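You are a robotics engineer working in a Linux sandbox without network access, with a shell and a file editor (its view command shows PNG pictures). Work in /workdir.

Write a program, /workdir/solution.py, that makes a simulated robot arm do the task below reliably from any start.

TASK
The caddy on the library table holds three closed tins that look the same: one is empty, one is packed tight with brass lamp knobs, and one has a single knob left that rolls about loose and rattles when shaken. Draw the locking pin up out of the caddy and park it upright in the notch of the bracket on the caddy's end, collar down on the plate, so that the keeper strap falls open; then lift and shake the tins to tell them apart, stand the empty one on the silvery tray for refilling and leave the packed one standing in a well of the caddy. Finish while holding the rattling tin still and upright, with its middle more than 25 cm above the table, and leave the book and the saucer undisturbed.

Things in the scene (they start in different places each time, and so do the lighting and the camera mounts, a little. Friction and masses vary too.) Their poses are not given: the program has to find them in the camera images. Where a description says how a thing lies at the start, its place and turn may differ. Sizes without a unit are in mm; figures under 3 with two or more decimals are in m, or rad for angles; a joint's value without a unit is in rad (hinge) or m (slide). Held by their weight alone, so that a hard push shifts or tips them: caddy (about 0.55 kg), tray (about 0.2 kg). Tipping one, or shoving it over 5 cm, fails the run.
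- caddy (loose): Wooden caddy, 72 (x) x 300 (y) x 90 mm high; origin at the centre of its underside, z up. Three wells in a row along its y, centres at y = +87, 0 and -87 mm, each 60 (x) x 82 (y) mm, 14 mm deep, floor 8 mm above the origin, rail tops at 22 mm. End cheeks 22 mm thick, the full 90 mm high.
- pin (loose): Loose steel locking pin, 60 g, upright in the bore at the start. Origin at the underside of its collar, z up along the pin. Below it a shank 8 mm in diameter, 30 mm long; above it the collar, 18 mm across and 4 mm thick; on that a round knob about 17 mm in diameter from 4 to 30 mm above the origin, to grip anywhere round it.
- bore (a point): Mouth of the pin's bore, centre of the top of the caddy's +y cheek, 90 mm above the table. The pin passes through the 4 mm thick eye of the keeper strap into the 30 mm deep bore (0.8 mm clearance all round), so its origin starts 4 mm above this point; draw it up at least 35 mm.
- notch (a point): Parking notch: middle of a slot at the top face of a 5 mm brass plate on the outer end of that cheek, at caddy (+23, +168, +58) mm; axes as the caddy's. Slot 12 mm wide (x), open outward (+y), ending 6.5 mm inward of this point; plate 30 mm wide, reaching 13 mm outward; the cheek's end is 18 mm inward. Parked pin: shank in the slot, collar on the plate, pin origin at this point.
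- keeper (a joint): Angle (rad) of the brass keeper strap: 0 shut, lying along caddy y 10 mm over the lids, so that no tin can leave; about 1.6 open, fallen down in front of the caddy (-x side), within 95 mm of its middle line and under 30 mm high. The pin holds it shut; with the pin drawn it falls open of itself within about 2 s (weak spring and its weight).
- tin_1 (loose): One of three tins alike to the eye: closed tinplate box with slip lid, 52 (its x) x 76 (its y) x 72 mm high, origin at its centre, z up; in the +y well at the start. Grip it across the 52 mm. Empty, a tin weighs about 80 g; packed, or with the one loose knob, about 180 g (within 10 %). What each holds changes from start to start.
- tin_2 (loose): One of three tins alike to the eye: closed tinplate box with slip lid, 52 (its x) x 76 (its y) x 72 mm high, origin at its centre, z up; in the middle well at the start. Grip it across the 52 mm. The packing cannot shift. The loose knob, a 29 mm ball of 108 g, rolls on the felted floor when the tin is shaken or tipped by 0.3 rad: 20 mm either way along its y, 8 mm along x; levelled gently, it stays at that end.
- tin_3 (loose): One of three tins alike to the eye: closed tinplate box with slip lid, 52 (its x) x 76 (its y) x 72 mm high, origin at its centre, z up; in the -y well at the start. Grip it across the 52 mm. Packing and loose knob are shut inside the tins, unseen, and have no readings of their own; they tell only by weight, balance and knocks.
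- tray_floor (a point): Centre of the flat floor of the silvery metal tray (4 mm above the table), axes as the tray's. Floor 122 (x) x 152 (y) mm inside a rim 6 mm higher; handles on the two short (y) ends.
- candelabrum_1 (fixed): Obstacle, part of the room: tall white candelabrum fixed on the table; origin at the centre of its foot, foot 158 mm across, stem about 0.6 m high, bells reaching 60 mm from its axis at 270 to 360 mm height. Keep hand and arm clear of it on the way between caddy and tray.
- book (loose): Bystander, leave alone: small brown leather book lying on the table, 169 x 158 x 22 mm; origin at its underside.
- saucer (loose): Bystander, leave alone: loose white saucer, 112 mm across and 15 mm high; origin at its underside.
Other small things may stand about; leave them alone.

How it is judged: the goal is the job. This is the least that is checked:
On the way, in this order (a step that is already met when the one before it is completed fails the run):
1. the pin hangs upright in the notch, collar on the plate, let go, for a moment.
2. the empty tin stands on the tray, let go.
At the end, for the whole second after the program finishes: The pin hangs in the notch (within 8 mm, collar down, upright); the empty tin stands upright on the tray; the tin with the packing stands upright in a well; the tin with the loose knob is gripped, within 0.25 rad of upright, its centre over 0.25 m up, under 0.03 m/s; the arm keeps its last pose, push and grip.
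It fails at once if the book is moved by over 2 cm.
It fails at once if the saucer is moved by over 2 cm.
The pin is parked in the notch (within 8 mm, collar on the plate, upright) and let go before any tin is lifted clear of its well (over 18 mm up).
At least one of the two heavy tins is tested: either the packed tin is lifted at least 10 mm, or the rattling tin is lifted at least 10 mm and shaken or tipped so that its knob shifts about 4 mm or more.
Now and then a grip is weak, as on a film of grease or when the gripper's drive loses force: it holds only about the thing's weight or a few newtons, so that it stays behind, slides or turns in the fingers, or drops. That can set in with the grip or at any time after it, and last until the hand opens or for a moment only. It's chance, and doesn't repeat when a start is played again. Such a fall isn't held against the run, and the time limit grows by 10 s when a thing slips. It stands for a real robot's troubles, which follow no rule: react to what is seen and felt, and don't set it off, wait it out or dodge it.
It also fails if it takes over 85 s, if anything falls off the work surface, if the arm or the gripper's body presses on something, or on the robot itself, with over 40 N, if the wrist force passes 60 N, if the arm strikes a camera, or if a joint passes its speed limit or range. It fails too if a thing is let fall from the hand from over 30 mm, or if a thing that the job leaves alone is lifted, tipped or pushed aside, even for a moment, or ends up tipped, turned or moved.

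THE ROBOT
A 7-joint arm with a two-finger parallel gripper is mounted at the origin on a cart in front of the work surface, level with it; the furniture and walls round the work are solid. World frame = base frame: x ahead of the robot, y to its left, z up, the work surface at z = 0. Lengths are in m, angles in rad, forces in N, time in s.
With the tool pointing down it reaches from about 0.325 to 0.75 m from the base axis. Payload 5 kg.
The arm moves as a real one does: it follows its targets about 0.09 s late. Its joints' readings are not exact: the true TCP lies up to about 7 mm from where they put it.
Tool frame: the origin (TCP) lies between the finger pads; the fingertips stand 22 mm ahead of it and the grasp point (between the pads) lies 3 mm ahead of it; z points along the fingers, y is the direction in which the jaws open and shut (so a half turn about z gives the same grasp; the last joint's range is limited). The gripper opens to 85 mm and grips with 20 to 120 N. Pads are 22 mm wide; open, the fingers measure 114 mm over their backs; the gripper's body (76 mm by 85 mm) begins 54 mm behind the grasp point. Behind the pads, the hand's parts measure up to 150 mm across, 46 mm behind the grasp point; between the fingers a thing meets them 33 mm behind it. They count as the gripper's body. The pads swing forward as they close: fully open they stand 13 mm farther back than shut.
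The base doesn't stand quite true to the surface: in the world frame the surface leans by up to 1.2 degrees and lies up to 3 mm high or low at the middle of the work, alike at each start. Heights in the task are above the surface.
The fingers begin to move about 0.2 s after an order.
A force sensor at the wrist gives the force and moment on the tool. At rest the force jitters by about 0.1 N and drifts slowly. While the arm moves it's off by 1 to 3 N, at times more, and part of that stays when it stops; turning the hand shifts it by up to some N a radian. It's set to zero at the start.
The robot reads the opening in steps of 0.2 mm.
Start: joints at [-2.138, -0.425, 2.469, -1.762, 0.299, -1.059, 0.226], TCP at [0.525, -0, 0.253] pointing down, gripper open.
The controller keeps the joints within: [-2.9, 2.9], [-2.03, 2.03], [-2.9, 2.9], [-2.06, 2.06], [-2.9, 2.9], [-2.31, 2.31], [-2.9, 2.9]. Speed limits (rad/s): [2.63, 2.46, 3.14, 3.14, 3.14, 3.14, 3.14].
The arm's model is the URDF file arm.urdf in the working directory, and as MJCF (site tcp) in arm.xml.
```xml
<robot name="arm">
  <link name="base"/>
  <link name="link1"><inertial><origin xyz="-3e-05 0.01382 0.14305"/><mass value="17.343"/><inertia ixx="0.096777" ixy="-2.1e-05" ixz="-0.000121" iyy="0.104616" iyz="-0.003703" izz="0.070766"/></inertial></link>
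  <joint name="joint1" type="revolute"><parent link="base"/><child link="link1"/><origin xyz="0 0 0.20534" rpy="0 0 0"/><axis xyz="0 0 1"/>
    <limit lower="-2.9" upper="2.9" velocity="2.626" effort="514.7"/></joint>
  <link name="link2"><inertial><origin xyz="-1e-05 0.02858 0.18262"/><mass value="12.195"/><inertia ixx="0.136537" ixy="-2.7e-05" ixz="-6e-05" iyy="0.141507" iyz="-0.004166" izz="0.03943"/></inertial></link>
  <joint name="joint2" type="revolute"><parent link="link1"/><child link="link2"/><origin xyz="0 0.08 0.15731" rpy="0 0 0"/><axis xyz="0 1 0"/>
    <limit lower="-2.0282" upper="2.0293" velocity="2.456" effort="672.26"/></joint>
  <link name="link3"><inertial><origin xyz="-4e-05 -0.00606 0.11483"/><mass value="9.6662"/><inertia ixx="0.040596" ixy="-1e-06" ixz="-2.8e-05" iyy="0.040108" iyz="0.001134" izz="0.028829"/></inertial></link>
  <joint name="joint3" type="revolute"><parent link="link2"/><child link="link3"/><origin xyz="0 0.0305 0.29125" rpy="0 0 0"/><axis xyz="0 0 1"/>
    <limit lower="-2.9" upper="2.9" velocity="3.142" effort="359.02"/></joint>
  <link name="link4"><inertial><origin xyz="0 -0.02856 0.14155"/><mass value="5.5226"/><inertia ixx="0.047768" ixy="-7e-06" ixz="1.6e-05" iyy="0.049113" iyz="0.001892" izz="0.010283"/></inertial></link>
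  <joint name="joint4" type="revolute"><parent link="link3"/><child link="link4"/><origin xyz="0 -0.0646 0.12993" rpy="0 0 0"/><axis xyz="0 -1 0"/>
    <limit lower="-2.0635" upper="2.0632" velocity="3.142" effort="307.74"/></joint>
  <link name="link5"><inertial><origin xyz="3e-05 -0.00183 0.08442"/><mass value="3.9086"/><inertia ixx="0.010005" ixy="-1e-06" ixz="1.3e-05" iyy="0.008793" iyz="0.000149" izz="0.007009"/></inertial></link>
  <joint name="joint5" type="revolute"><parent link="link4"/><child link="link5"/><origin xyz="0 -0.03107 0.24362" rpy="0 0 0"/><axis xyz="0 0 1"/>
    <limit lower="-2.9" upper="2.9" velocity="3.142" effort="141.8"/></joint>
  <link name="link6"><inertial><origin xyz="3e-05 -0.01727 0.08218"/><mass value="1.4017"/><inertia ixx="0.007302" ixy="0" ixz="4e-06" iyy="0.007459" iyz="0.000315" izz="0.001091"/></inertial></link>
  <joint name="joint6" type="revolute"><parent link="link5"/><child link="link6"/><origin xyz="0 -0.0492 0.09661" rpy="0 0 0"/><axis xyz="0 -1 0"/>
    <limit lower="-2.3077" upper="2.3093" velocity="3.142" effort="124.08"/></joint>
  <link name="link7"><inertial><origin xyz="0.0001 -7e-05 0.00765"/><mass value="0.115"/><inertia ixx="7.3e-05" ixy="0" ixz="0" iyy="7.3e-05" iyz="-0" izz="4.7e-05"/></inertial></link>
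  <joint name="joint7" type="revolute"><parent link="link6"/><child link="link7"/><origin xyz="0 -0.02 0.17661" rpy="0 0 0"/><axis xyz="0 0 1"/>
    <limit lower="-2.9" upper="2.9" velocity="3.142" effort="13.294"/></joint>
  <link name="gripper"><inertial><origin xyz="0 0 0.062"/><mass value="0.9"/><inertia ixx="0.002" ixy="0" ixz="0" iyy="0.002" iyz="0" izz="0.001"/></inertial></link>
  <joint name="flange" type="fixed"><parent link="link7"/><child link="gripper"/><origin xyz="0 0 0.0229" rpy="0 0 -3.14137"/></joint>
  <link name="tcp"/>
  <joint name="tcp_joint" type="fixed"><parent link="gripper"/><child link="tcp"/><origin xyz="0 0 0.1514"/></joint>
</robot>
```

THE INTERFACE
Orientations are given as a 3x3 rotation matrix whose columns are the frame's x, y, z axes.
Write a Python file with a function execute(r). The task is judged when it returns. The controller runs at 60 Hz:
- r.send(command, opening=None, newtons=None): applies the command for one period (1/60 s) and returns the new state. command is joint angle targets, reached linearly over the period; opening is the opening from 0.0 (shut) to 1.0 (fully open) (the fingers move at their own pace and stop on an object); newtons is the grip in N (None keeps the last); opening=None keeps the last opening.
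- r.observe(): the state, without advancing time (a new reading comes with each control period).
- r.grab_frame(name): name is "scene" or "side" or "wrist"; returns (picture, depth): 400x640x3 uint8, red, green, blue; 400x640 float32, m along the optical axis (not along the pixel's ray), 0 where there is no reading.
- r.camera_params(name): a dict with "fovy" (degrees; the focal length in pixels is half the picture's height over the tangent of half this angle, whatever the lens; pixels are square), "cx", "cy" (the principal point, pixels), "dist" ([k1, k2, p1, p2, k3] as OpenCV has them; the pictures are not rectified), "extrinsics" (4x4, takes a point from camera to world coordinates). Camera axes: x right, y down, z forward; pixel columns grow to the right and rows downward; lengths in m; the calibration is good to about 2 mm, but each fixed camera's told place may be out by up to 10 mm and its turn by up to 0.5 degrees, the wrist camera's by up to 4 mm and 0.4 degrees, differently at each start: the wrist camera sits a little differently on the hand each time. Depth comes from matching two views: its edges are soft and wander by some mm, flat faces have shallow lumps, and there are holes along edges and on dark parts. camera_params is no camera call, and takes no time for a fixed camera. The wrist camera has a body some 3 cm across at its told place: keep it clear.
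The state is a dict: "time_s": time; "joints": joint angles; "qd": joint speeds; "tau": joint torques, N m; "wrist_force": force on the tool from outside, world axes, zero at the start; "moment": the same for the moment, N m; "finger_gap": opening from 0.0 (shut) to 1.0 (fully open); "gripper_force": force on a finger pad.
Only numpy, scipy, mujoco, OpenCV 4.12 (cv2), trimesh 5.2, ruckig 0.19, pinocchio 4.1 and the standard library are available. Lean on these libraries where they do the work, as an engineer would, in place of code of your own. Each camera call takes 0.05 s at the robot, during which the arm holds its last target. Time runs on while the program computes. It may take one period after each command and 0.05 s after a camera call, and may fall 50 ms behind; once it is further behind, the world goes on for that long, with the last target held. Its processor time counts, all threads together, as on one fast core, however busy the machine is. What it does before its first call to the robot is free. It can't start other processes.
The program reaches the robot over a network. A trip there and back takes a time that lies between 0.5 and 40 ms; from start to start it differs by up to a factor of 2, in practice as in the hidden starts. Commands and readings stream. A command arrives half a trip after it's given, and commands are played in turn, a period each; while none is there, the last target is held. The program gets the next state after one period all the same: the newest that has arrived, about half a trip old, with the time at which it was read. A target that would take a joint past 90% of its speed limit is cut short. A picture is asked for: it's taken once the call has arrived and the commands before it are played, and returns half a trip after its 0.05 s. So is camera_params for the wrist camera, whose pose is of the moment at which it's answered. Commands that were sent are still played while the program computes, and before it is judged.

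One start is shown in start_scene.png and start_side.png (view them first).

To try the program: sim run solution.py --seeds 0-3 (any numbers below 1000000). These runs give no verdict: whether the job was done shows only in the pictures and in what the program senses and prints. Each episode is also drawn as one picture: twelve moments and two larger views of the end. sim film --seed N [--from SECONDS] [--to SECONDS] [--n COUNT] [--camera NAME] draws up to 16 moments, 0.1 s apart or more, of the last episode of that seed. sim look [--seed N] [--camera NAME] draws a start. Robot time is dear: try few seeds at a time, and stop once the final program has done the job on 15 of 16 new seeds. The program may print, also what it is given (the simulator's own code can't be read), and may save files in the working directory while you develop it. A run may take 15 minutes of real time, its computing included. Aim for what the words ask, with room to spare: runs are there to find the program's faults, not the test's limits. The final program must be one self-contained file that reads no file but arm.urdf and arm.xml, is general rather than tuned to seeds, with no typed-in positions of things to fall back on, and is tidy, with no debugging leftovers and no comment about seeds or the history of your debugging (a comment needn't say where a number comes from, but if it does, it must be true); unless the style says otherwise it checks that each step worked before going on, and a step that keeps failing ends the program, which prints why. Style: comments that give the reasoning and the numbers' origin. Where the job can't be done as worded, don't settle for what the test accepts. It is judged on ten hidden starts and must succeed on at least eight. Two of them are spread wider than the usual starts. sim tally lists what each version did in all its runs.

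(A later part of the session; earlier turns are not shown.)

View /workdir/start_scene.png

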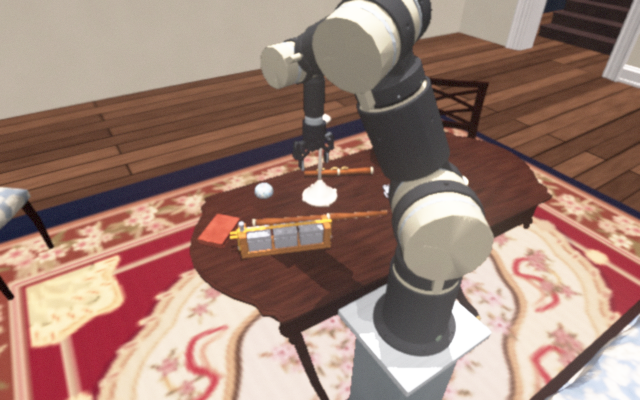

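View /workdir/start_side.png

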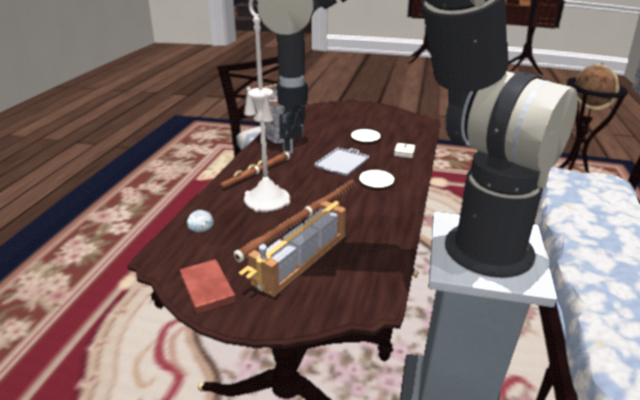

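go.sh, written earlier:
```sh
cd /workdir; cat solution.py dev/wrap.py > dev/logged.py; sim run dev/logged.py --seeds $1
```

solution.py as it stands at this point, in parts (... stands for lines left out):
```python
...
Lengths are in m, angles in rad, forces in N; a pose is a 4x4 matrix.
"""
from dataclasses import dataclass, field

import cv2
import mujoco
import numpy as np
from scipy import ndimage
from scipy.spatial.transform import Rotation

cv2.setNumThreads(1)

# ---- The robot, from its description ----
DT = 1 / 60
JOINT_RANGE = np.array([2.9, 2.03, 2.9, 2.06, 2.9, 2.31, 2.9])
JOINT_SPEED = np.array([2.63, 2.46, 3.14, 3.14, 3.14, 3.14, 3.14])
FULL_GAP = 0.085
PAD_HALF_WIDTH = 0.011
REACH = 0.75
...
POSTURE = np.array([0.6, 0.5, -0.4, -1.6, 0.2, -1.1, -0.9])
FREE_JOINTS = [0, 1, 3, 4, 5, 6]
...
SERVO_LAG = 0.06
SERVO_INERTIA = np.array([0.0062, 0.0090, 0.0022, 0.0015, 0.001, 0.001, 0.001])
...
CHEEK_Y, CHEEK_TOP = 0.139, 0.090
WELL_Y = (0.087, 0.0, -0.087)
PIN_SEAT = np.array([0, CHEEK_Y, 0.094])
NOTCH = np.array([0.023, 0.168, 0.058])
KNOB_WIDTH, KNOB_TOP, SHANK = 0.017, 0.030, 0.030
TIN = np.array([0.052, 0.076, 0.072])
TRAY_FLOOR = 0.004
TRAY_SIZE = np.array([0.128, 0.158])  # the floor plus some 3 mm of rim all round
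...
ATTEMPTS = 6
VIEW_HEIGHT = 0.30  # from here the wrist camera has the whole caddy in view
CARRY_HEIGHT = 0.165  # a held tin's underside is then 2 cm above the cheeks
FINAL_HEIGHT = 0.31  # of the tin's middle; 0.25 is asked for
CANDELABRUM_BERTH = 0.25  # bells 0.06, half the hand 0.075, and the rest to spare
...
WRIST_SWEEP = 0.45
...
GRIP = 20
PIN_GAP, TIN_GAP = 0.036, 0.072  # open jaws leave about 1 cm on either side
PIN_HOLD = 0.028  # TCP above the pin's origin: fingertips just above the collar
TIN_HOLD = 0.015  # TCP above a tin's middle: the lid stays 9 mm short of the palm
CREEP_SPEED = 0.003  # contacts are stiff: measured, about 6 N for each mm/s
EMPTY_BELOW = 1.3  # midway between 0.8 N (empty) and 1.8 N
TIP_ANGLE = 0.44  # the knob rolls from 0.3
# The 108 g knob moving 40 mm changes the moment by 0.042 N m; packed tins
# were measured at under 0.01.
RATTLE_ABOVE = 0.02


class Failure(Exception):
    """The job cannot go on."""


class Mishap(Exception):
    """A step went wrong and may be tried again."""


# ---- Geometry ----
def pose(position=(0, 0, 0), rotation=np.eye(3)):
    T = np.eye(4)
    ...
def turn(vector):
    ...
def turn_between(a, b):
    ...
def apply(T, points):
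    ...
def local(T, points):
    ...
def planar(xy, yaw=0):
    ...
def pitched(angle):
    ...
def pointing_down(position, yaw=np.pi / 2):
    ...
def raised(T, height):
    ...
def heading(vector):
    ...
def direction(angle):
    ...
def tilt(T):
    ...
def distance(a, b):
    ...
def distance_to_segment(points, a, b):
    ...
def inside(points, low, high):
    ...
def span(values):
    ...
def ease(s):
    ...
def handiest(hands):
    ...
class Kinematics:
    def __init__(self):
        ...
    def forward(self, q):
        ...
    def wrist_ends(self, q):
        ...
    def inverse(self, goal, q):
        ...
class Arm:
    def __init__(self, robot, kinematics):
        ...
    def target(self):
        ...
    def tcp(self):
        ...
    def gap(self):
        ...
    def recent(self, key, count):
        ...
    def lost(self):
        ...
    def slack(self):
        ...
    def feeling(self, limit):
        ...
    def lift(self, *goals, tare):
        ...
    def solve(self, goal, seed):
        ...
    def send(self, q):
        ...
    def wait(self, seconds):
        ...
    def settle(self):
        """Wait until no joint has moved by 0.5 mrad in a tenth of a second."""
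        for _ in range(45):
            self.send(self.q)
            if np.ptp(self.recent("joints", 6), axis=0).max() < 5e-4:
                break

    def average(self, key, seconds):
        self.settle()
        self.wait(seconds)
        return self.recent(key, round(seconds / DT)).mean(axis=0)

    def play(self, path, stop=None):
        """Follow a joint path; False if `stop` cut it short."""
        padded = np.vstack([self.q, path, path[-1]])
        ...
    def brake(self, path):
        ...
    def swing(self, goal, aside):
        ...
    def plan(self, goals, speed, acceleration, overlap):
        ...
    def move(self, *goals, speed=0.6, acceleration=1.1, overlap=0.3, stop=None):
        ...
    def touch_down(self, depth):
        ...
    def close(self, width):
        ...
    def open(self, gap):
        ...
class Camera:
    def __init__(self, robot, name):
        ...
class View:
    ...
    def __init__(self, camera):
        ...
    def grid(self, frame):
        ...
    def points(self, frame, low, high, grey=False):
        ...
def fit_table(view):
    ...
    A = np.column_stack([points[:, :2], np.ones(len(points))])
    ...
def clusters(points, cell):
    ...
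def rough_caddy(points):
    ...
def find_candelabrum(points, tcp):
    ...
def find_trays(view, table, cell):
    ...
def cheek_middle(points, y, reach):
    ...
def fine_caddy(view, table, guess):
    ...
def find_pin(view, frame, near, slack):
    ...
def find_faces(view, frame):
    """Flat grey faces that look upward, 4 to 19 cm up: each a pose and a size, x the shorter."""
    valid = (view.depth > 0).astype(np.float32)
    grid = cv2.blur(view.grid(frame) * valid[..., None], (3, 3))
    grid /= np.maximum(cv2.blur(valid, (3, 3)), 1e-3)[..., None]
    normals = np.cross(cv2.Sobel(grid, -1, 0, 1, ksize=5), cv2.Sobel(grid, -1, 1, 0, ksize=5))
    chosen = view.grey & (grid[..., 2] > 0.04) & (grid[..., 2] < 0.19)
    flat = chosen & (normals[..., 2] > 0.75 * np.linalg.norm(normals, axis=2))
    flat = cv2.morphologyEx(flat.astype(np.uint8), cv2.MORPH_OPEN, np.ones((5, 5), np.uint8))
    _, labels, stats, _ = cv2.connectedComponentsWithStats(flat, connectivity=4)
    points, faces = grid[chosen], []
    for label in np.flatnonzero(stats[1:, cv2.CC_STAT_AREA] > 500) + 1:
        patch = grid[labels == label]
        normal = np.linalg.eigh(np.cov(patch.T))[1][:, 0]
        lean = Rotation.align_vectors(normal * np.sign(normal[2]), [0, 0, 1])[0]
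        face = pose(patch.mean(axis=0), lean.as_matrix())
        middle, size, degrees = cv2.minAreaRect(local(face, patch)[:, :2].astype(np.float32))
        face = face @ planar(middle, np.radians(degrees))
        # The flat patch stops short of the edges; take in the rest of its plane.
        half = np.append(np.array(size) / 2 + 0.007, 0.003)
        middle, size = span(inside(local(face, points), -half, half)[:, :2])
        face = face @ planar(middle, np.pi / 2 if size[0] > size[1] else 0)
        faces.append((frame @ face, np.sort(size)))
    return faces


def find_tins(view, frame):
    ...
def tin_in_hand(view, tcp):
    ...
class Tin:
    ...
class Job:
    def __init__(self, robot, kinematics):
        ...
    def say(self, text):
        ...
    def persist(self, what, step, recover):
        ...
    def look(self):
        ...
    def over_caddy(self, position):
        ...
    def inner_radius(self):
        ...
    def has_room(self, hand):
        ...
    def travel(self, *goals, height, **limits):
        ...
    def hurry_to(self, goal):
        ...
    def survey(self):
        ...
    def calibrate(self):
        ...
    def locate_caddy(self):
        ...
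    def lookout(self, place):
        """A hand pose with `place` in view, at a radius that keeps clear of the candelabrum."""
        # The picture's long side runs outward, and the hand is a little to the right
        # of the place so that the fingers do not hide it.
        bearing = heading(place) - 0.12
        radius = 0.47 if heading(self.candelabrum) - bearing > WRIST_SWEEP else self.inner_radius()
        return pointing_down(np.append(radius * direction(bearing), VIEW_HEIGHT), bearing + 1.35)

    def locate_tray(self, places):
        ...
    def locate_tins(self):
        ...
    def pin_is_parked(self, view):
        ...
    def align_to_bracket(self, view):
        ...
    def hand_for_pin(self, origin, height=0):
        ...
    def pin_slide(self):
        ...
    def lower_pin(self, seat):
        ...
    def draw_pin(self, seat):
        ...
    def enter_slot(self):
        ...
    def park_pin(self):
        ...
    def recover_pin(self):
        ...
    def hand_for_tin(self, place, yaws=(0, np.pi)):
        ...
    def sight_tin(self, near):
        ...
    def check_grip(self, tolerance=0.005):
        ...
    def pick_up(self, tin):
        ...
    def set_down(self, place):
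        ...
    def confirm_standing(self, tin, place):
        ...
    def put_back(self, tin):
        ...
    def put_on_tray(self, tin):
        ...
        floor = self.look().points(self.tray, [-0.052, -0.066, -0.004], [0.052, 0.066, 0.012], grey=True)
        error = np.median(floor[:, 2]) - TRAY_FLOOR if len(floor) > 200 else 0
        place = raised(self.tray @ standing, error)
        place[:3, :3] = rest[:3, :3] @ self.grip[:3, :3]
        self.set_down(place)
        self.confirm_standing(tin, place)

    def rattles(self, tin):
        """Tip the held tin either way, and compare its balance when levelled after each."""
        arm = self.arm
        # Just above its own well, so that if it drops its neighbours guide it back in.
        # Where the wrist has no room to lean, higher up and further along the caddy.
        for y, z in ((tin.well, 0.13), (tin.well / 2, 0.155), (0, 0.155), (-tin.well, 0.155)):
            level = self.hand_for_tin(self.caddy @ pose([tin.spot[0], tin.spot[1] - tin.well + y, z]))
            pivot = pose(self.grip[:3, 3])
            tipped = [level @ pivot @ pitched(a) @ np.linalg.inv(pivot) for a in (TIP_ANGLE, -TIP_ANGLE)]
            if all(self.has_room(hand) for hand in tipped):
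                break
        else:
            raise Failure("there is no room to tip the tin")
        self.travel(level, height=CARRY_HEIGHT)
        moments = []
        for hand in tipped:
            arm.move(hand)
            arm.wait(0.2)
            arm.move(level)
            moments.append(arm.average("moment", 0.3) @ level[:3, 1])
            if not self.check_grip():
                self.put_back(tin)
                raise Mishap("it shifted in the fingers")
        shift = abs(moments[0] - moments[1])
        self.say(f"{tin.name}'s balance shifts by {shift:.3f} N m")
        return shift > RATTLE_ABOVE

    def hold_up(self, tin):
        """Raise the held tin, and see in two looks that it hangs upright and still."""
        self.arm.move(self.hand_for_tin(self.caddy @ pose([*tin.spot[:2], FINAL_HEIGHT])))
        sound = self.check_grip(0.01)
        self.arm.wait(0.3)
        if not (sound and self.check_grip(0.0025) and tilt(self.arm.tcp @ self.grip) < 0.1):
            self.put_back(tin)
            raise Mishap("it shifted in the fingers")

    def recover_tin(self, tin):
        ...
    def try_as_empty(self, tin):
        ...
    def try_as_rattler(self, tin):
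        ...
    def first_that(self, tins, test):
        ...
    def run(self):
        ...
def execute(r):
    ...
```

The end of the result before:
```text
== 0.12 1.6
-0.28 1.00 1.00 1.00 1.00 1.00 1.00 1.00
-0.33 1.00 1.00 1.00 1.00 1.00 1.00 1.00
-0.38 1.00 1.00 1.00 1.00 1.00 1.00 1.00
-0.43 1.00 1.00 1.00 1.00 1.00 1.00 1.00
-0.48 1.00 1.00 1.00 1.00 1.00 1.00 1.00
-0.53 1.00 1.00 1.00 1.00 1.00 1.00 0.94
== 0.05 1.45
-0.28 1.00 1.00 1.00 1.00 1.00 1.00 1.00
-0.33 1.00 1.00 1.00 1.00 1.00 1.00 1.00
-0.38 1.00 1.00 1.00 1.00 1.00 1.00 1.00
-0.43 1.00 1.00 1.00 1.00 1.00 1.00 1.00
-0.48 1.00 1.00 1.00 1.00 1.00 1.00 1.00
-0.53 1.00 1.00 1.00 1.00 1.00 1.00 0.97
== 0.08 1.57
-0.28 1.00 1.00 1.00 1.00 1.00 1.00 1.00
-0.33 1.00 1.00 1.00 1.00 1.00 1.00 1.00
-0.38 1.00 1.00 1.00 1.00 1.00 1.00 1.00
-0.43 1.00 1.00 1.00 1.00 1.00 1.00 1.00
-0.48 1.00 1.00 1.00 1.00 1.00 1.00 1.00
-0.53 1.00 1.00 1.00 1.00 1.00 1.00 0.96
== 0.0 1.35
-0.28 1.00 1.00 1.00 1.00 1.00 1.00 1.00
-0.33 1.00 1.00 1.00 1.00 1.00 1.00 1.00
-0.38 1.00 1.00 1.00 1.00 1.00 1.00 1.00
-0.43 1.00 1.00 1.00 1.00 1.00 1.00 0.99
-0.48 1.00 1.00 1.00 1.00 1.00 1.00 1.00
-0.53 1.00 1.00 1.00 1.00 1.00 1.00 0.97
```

```bash
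cd /workdir; sed -i "s/heading(place) - 0.12/heading(place) - 0.05/; s/bearing + 1.35/bearing + 1.45/" solution.py
cat solution.py > dev/trayprobe.py; cat >> dev/trayprobe.py <<'E'

def _run(self):
    places=self.survey()
    away = np.append(self.arm.tcp[:2, 3] - self.candelabrum, 0)
    self.arm.swing(self.over_caddy([0, 0, VIEW_HEIGHT]), 0.06 * away / np.linalg.norm(away))
    self.calibrate();self.locate_tray(places);v=self.look();print([(round(float(s),2),T[:2,3].round(3)) for s,T in find_trays(v,fit_table(v),.005)])
Job.run=_run
E
sim run dev/trayprobe.py --seeds 100,103 | grep -v drawn
```

```text
seed 100: ran (6.44 s)
  peaks (forces smoothed over 0.04 s; joint_speed as a share of its limit): {'wrist_N': 1.55, 'joint_speed': 0.7}
  printed:
    [(0.89, array([ 0.545, -0.405]))]
seed 103: ran (6.56 s)
  peaks (forces smoothed over 0.04 s; joint_speed as a share of its limit): {'wrist_N': 1.53, 'joint_speed': 0.7}
  printed:
    [(0.9, array([ 0.535, -0.38 ]))]
2 run
```

```bash
cd /workdir; sim run solution.py --seeds 200-207 | grep -v "printed"
```

```text
seed 200: ran (59.88 s)
  peaks (forces smoothed over 0.04 s; joint_speed as a share of its limit): {'wrist_N': 19.79, 'joint_speed': 0.7}
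     10.4 s  the pin is parked
     19.1 s  tin 1 weighs 1.90 N
     25.6 s  tin 2 weighs 0.94 N
     32.2 s  tin 2 is empty and stands on the tray
     38.2 s  tin 3 weighs 1.62 N
     43.7 s  tin 3's balance shifts by 0.002 N m
     51.5 s  tin 1 weighs 1.87 N
     56.8 s  tin 1's balance shifts by 0.044 N m
     58.5 s  tin 1 rattles and is held up
seed 201: ran (53.0 s)
  peaks (forces smoothed over 0.04 s; joint_speed as a share of its limit): {'wrist_N': 31.74, 'joint_speed': 0.69}
     10.0 s  the pin is parked
     18.6 s  tin 1 weighs 1.69 N
     24.2 s  tin 2 weighs 1.01 N
     30.7 s  tin 2 is empty and stands on the tray
     40.5 s  tin 3: it is not coming with the hand
     44.5 s  tin 3 weighs 1.68 N
     50.0 s  tin 3's balance shifts by 0.034 N m
     51.6 s  tin 3 rattles and is held up
seed 202: ran (58.78 s, 0.05 s of it while the program computed)
  peaks (forces smoothed over 0.04 s; joint_speed as a share of its limit): {'wrist_N': 19.94, 'joint_speed': 0.7}
     10.1 s  the pin is parked
     19.3 s  tin 1 weighs 1.76 N
     25.7 s  tin 2 weighs 1.67 N
     31.9 s  tin 3 weighs 1.12 N
     34.2 s  tin 3: its weight is unclear
     37.8 s  tin 3 weighs 0.98 N
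     44.2 s  tin 3 is empty and stands on the tray
     50.4 s  tin 2 weighs 1.88 N
     55.7 s  tin 2's balance shifts by 0.040 N m
     57.4 s  tin 2 rattles and is held up
seed 203: ran (41.68 s)
  peaks (forces smoothed over 0.04 s; joint_speed as a share of its limit): {'wrist_N': 9.54, 'joint_speed': 0.7}
     10.5 s  the pin is parked
     19.7 s  tin 1 weighs 0.81 N
     26.7 s  tin 1 is empty and stands on the tray
     33.0 s  tin 3 weighs 1.81 N
     38.6 s  tin 3's balance shifts by 0.040 N m
     40.3 s  tin 3 rattles and is held up
seed 204: ran (66.91 s)
  peaks (forces smoothed over 0.04 s; joint_speed as a share of its limit): {'wrist_N': 21.7, 'joint_speed': 0.7}
     10.2 s  the pin is parked
     19.4 s  tin 1 weighs 1.80 N
     25.8 s  tin 2 weighs 0.86 N
     32.4 s  tin 2 is empty and stands on the tray
     38.7 s  tin 3 weighs 1.72 N
     44.1 s  tin 3's balance shifts by 0.001 N m
     55.1 s  tin 1: it is not coming with the hand
     58.5 s  tin 1 weighs 1.73 N
     63.9 s  tin 1's balance shifts by 0.045 N m
     65.6 s  tin 1 rattles and is held up
seed 205: ran (63.78 s)
  peaks (forces smoothed over 0.04 s; joint_speed as a share of its limit): {'wrist_N': 15.92, 'joint_speed': 0.7}
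     10.2 s  the pin is parked
     19.5 s  tin 1 weighs 1.63 N
     26.0 s  tin 2 weighs 1.73 N
     32.5 s  tin 3 weighs 0.96 N
     39.1 s  tin 3 is empty and stands on the tray
     45.4 s  tin 2 weighs 1.90 N
     51.6 s  tin 2: it shifted in the fingers
     55.3 s  tin 2 weighs 1.79 N
     60.7 s  tin 2's balance shifts by 0.036 N m
     62.4 s  tin 2 rattles and is held up
seed 206: ran (65.57 s)
  peaks (forces smoothed over 0.04 s; joint_speed as a share of its limit): {'wrist_N': 18.93, 'joint_speed': 0.69}
     10.2 s  the pin is parked
     19.3 s  tin 1 weighs 1.85 N
     25.7 s  tin 2 weighs 1.66 N
     32.0 s  tin 3 weighs 0.75 N
     38.6 s  tin 3 is empty and stands on the tray
     45.0 s  tin 2 weighs 1.77 N
     50.4 s  tin 2's balance shifts by 0.007 N m
     57.2 s  tin 1 weighs 1.68 N
     62.5 s  tin 1's balance shifts by 0.050 N m
     64.2 s  tin 1 rattles and is held up
seed 207: ran (53.28 s)
  peaks (forces smoothed over 0.04 s; joint_speed as a share of its limit): {'wrist_N': 17.58, 'joint_speed': 0.7}
     10.3 s  the pin is parked
     18.9 s  tin 1 weighs 1.90 N
     25.2 s  tin 2 weighs 1.90 N
     31.5 s  tin 3 weighs 0.85 N
     38.2 s  tin 3 is empty and stands on the tray
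     44.8 s  tin 2 weighs 1.73 N
     50.2 s  tin 2's balance shifts by 0.042 N m
     51.9 s  tin 2 rattles and is held up
seed 200 drawn, picture: /workdir/pics/film_58_200.png
seed 201 drawn, picture: /workdir/pics/film_58_201.png
seed 202 drawn, picture: /workdir/pics/film_58_202.png
seed 203 drawn, picture: /workdir/pics/film_58_203.png
seed 204 drawn, picture: /workdir/pics/film_58_204.png
seed 205 drawn, picture: /workdir/pics/film_58_205.png
seed 206 drawn, picture: /workdir/pics/film_58_206.png
seed 207 drawn, picture: /workdir/pics/film_58_207.png
8 run
```

```bash
cd /workdir; sim run solution.py --seeds 208-215 | grep -v "printed"; python - <<'E'
import cv2,numpy as np,glob
for k,rng in enumerate((range(200,208),range(208,216))):
    ims=[]
    for s in rng:
        im=cv2.imread(sorted(glob.glob(f'pics/film_*_{s}.png'))[-1]);a=im[675:].copy();a=np.hstack([a[:,150:550],a[:,660:1100]]);cv2.putText(a,str(s),(10,30),0,1,(0,255,255),2);ims.append(a)
    cv2.imwrite(f'/tmp/e{k}.png',np.vstack([np.hstack(ims[i:i+2]) for i in range(0,8,2)]))
E
```

View /tmp/e0.png

View /tmp/e1.png

```text
seed 208: ran (65.6 s)
  peaks (forces smoothed over 0.04 s; joint_speed as a share of its limit): {'wrist_N': 19.91, 'joint_speed': 0.7}
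     10.1 s  the pin is parked
     19.1 s  tin 1 weighs 1.90 N
     25.5 s  tin 2 weighs 1.94 N
     32.0 s  tin 3 weighs 0.82 N
     38.5 s  tin 3 is empty and stands on the tray
     44.5 s  tin 2 weighs 1.91 N
     49.9 s  tin 2's balance shifts by 0.004 N m
     57.2 s  tin 1 weighs 1.69 N
     62.5 s  tin 1's balance shifts by 0.047 N m
     64.2 s  tin 1 rattles and is held up
seed 209: ran (53.86 s)
  peaks (forces smoothed over 0.04 s; joint_speed as a share of its limit): {'wrist_N': 15.45, 'joint_speed': 0.7}
     10.1 s  the pin is parked
     19.2 s  tin 1 weighs 1.80 N
     25.7 s  tin 2 weighs 1.93 N
     32.2 s  tin 3 weighs 0.65 N
     39.0 s  tin 3 is empty and stands on the tray
     45.4 s  tin 2 weighs 1.90 N
     50.8 s  tin 2's balance shifts by 0.046 N m
     52.5 s  tin 2 rattles and is held up
seed 210: ran (64.28 s)
  peaks (forces smoothed over 0.04 s; joint_speed as a share of its limit): {'wrist_N': 14.66, 'joint_speed': 0.69}
     10.0 s  the pin is parked
     18.3 s  tin 1 weighs 1.80 N
     24.6 s  tin 2 weighs 1.67 N
     30.8 s  tin 3 weighs 0.73 N
     37.1 s  tin 3 is empty and stands on the tray
     43.3 s  tin 2 weighs 1.78 N
     48.8 s  tin 2's balance shifts by 0.003 N m
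     55.9 s  tin 1 weighs 1.67 N
     61.2 s  tin 1's balance shifts by 0.043 N m
     62.9 s  tin 1 rattles and is held up
seed 211: ran (52.67 s)
  peaks (forces smoothed over 0.04 s; joint_speed as a share of its limit): {'wrist_N': 18.15, 'joint_speed': 0.7}
     10.1 s  the pin is parked
     19.1 s  tin 1 weighs 1.74 N
     25.5 s  tin 2 weighs 1.83 N
     31.8 s  tin 3 weighs 0.99 N
     38.1 s  tin 3 is empty and stands on the tray
     44.2 s  tin 2 weighs 1.87 N
     49.6 s  tin 2's balance shifts by 0.042 N m
     51.3 s  tin 2 rattles and is held up
seed 212: ran (59.82 s)
  peaks (forces smoothed over 0.04 s; joint_speed as a share of its limit): {'wrist_N': 18.96, 'joint_speed': 0.7}
     10.0 s  the pin is parked
     18.9 s  tin 1 weighs 1.91 N
     25.4 s  tin 2 weighs 0.87 N
     31.9 s  tin 2 is empty and stands on the tray
     37.8 s  tin 3 weighs 1.91 N
     43.3 s  tin 3's balance shifts by 0.004 N m
     51.4 s  tin 1 weighs 1.73 N
     56.8 s  tin 1's balance shifts by 0.041 N m
     58.5 s  tin 1 rattles and is held up
seed 213: ran (47.43 s)
  peaks (forces smoothed over 0.04 s; joint_speed as a share of its limit): {'wrist_N': 20.22, 'joint_speed': 0.7}
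     10.3 s  the pin is parked
     19.3 s  tin 1 weighs 1.90 N
     25.7 s  tin 2 weighs 0.79 N
     32.5 s  tin 2 is empty and stands on the tray
     38.9 s  tin 3 weighs 1.88 N
     44.4 s  tin 3's balance shifts by 0.134 N m
     46.1 s  tin 3 rattles and is held up
seed 214: ran (53.82 s)
  peaks (forces smoothed over 0.04 s; joint_speed as a share of its limit): {'wrist_N': 19.4, 'joint_speed': 0.7}
     10.1 s  the pin is parked
     22.7 s  tin 1: it is not coming with the hand
     26.5 s  tin 1 weighs 1.70 N
     32.9 s  tin 2 weighs 0.79 N
     39.3 s  tin 2 is empty and stands on the tray
     45.1 s  tin 3 weighs 1.90 N
     50.8 s  tin 3's balance shifts by 0.036 N m
     52.5 s  tin 3 rattles and is held up
seed 215: ran (58.8 s)
  peaks (forces smoothed over 0.04 s; joint_speed as a share of its limit): {'wrist_N': 15.95, 'joint_speed': 0.7}
      9.9 s  the pin is parked
     18.8 s  tin 1 weighs 2.03 N
     25.1 s  tin 2 weighs 0.77 N
     31.3 s  tin 2 is empty and stands on the tray
     37.4 s  tin 3 weighs 1.80 N
     42.9 s  tin 3's balance shifts by 0.002 N m
     50.4 s  tin 1 weighs 1.79 N
     55.8 s  tin 1's balance shifts by 0.043 N m
     57.5 s  tin 1 rattles and is held up
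seed 208 drawn, picture: /workdir/pics/film_66_208.png
seed 209 drawn, picture: /workdir/pics/film_66_209.png
seed 210 drawn, picture: /workdir/pics/film_66_210.png
seed 211 drawn, picture: /workdir/pics/film_66_211.png
seed 212 drawn, picture: /workdir/pics/film_66_212.png
seed 213 drawn, picture: /workdir/pics/film_66_213.png
seed 214 drawn, picture: /workdir/pics/film_66_214.png
seed 215 drawn, picture: /workdir/pics/film_66_215.png
8 run
```

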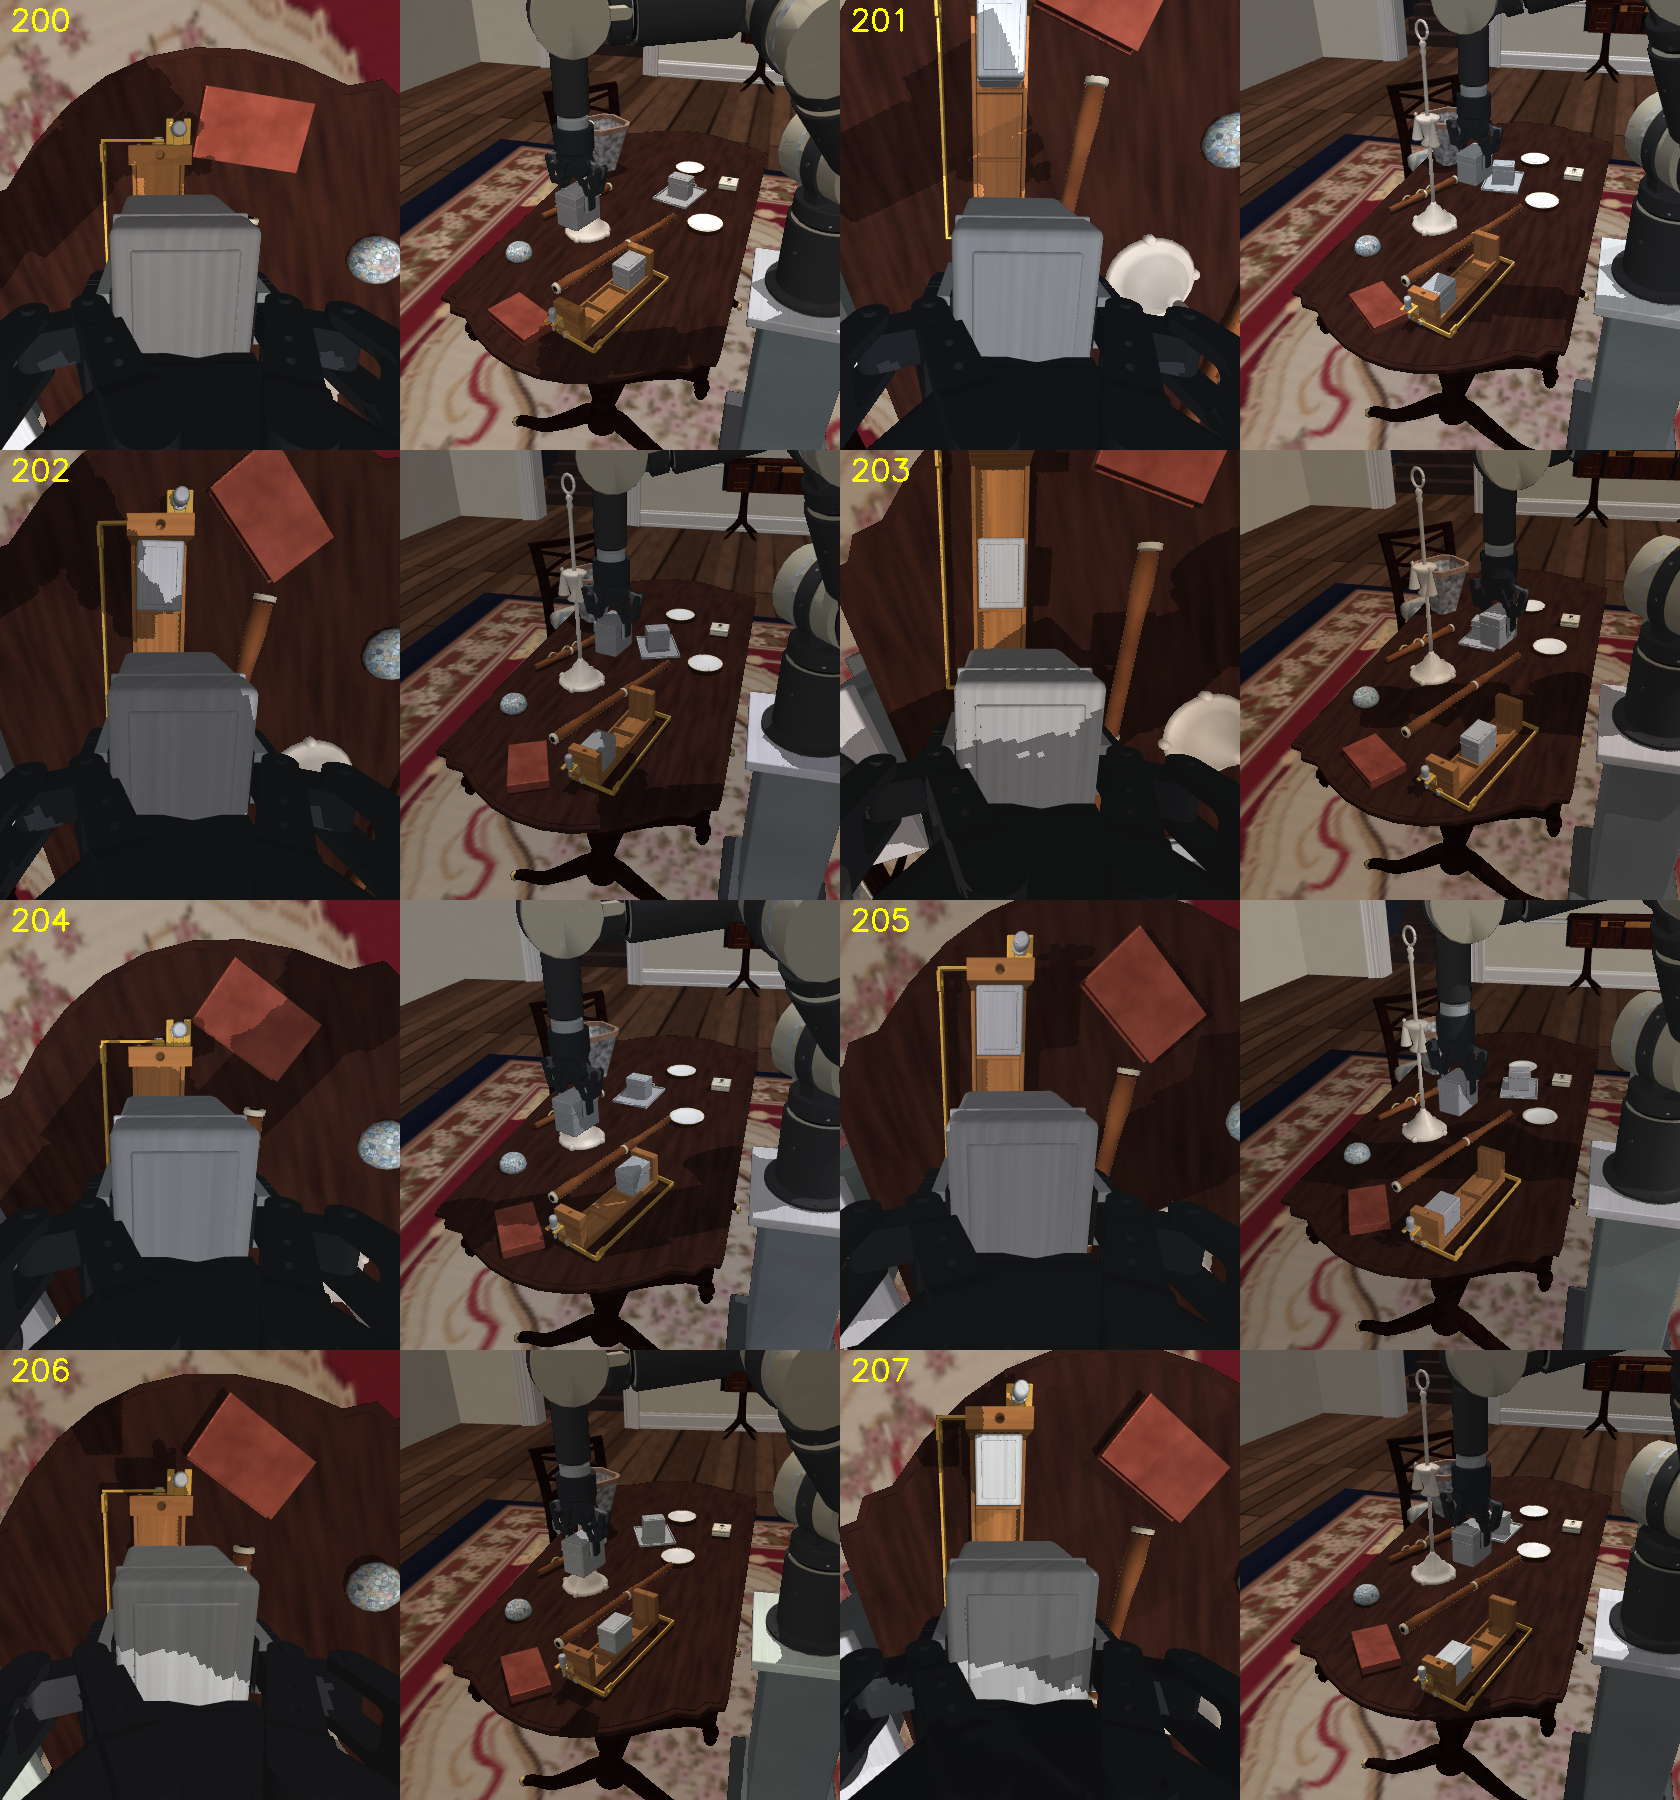

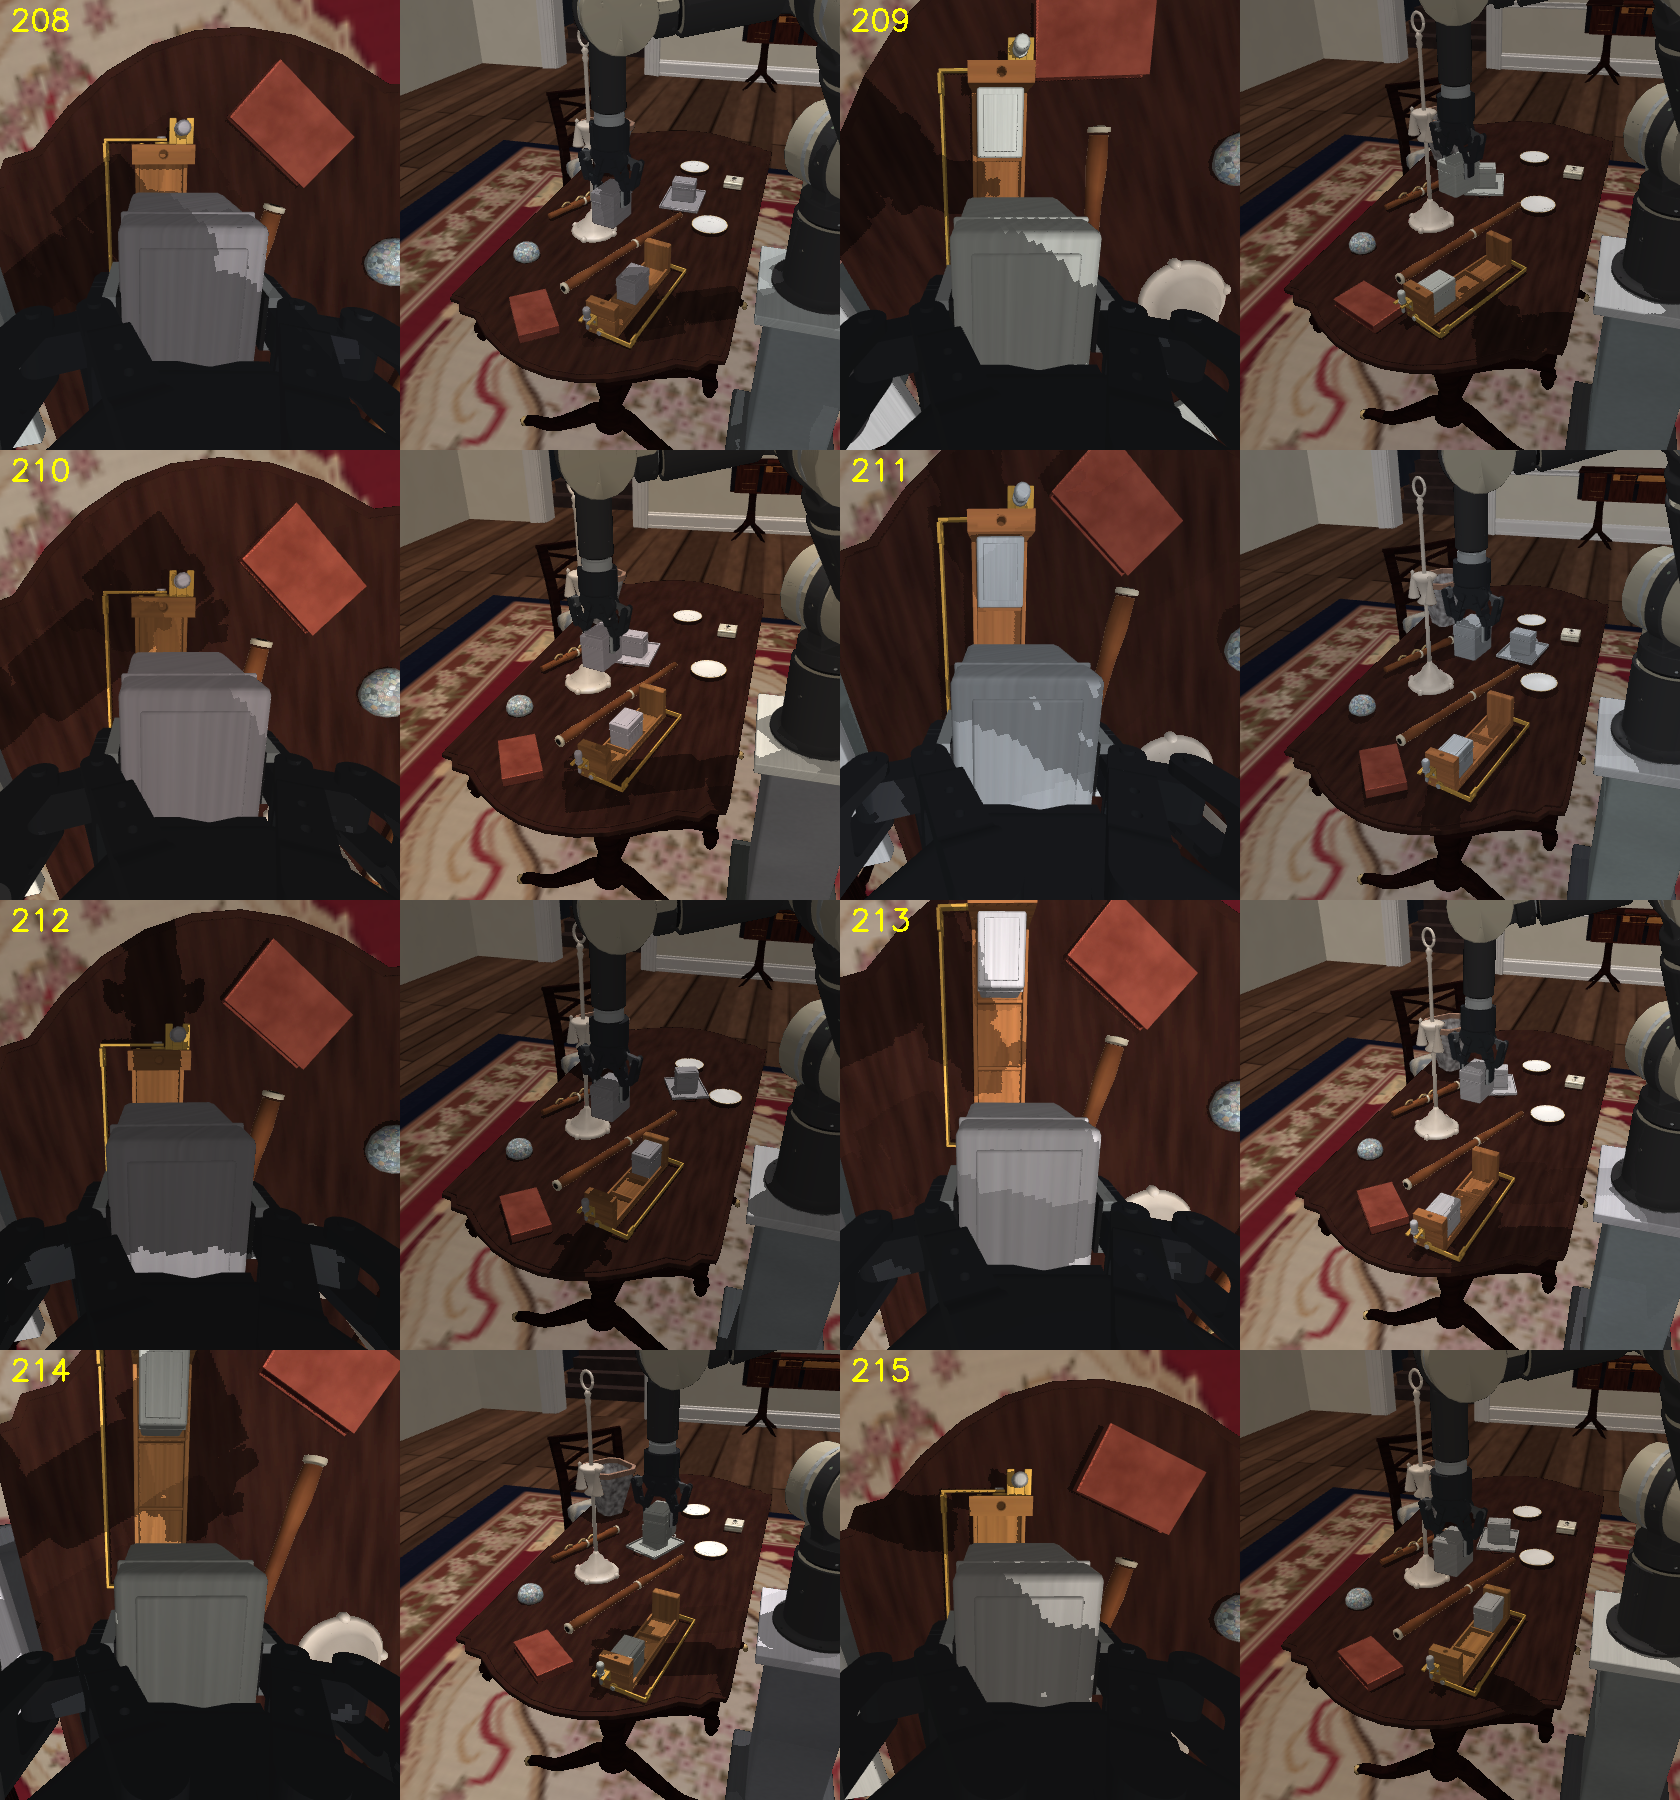

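```bash
cd /workdir; python - <<'E'
s=open('solution.py').read()
def rep(a,b):
    global s
    assert s.count(a)==1,a
    s=s.replace(a,b)
rep("from scipy import ndimage\n","from scipy import ndimage, stats\n")
rep("_, labels, stats, _ =","_, labels, measures, _ =");rep("stats[1:, cv2","measures[1:, cv2")
rep('''    def average(self, key, seconds):
''','''    def average(self, key, seconds):
        """A reading at rest, without the spikes that a knock or a slip leaves in it."""
''')
rep("return self.recent(key, round(seconds / DT)).mean(axis=0)","return stats.trim_mean(self.recent(key, round(seconds / DT)), 0.25)")
i=s.index("# The 108 g knob");j=s.index("\n\nclass Failure")
s=s[:i]+'''# The 108 g knob moving 40 mm shifts the moment by 0.042 N m, the packing by
# nothing; the sensor adds up to about 0.01. Any other reading is a disturbance.
KNOB_SHIFT, PACKED_SHIFT = (0.024, 0.065), (-0.016, 0.016)
'''+s[j:]
i=s.index("    def rattles(self");j=s.index("        # Just above its own well")
s=s[:i]+'''    def balance_shift(self, tin):
        """Tip the held tin either way; the change in its moment, taken level after each tip."""
        arm = self.arm
'''+s[j:]
i=s.index("        shift = abs(moments");j=s.index("    def hold_up")
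s=s[:i]+'''        return moments[0] - moments[1]

    def rattles(self, tin):
        for _ in range(3):
            shift = self.balance_shift(tin)
            self.say(f"{tin.name}'s balance shifts by {shift:.3f} N m")
            if KNOB_SHIFT[0] < shift < KNOB_SHIFT[1]:
                return True
            if PACKED_SHIFT[0] < shift < PACKED_SHIFT[1]:
                return False
        self.put_back(tin)
        raise Mishap("its balance is unclear")

'''+s[j:]
open('solution.py','w').write(s)
E
bash dev/go.sh 213; python dev/show.py 034 36 47
```

View /tmp/t.png

```text
seed 213: ran (59.52 s, 0.17 s of it while the program computed)
  peaks (forces smoothed over 0.04 s; joint_speed as a share of its limit): {'wrist_N': 19.79, 'joint_speed': 0.7}
  printed:
     10.3 s  the pin is parked
     18.9 s  tin 1 weighs 1.66 N
     25.1 s  tin 2 weighs 0.68 N
     31.9 s  tin 2 is empty and stands on the tray
     38.3 s  tin 3 weighs 1.70 N
     43.8 s  tin 3's balance shifts by 0.001 N m
     51.0 s  tin 1 weighs 1.62 N
     56.4 s  tin 1's balance shifts by 0.039 N m
     58.1 s  tin 1 rattles and is held up
    log 034_16902
seed 213 drawn, picture: /workdir/pics/film_67_213.png
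1 run
```

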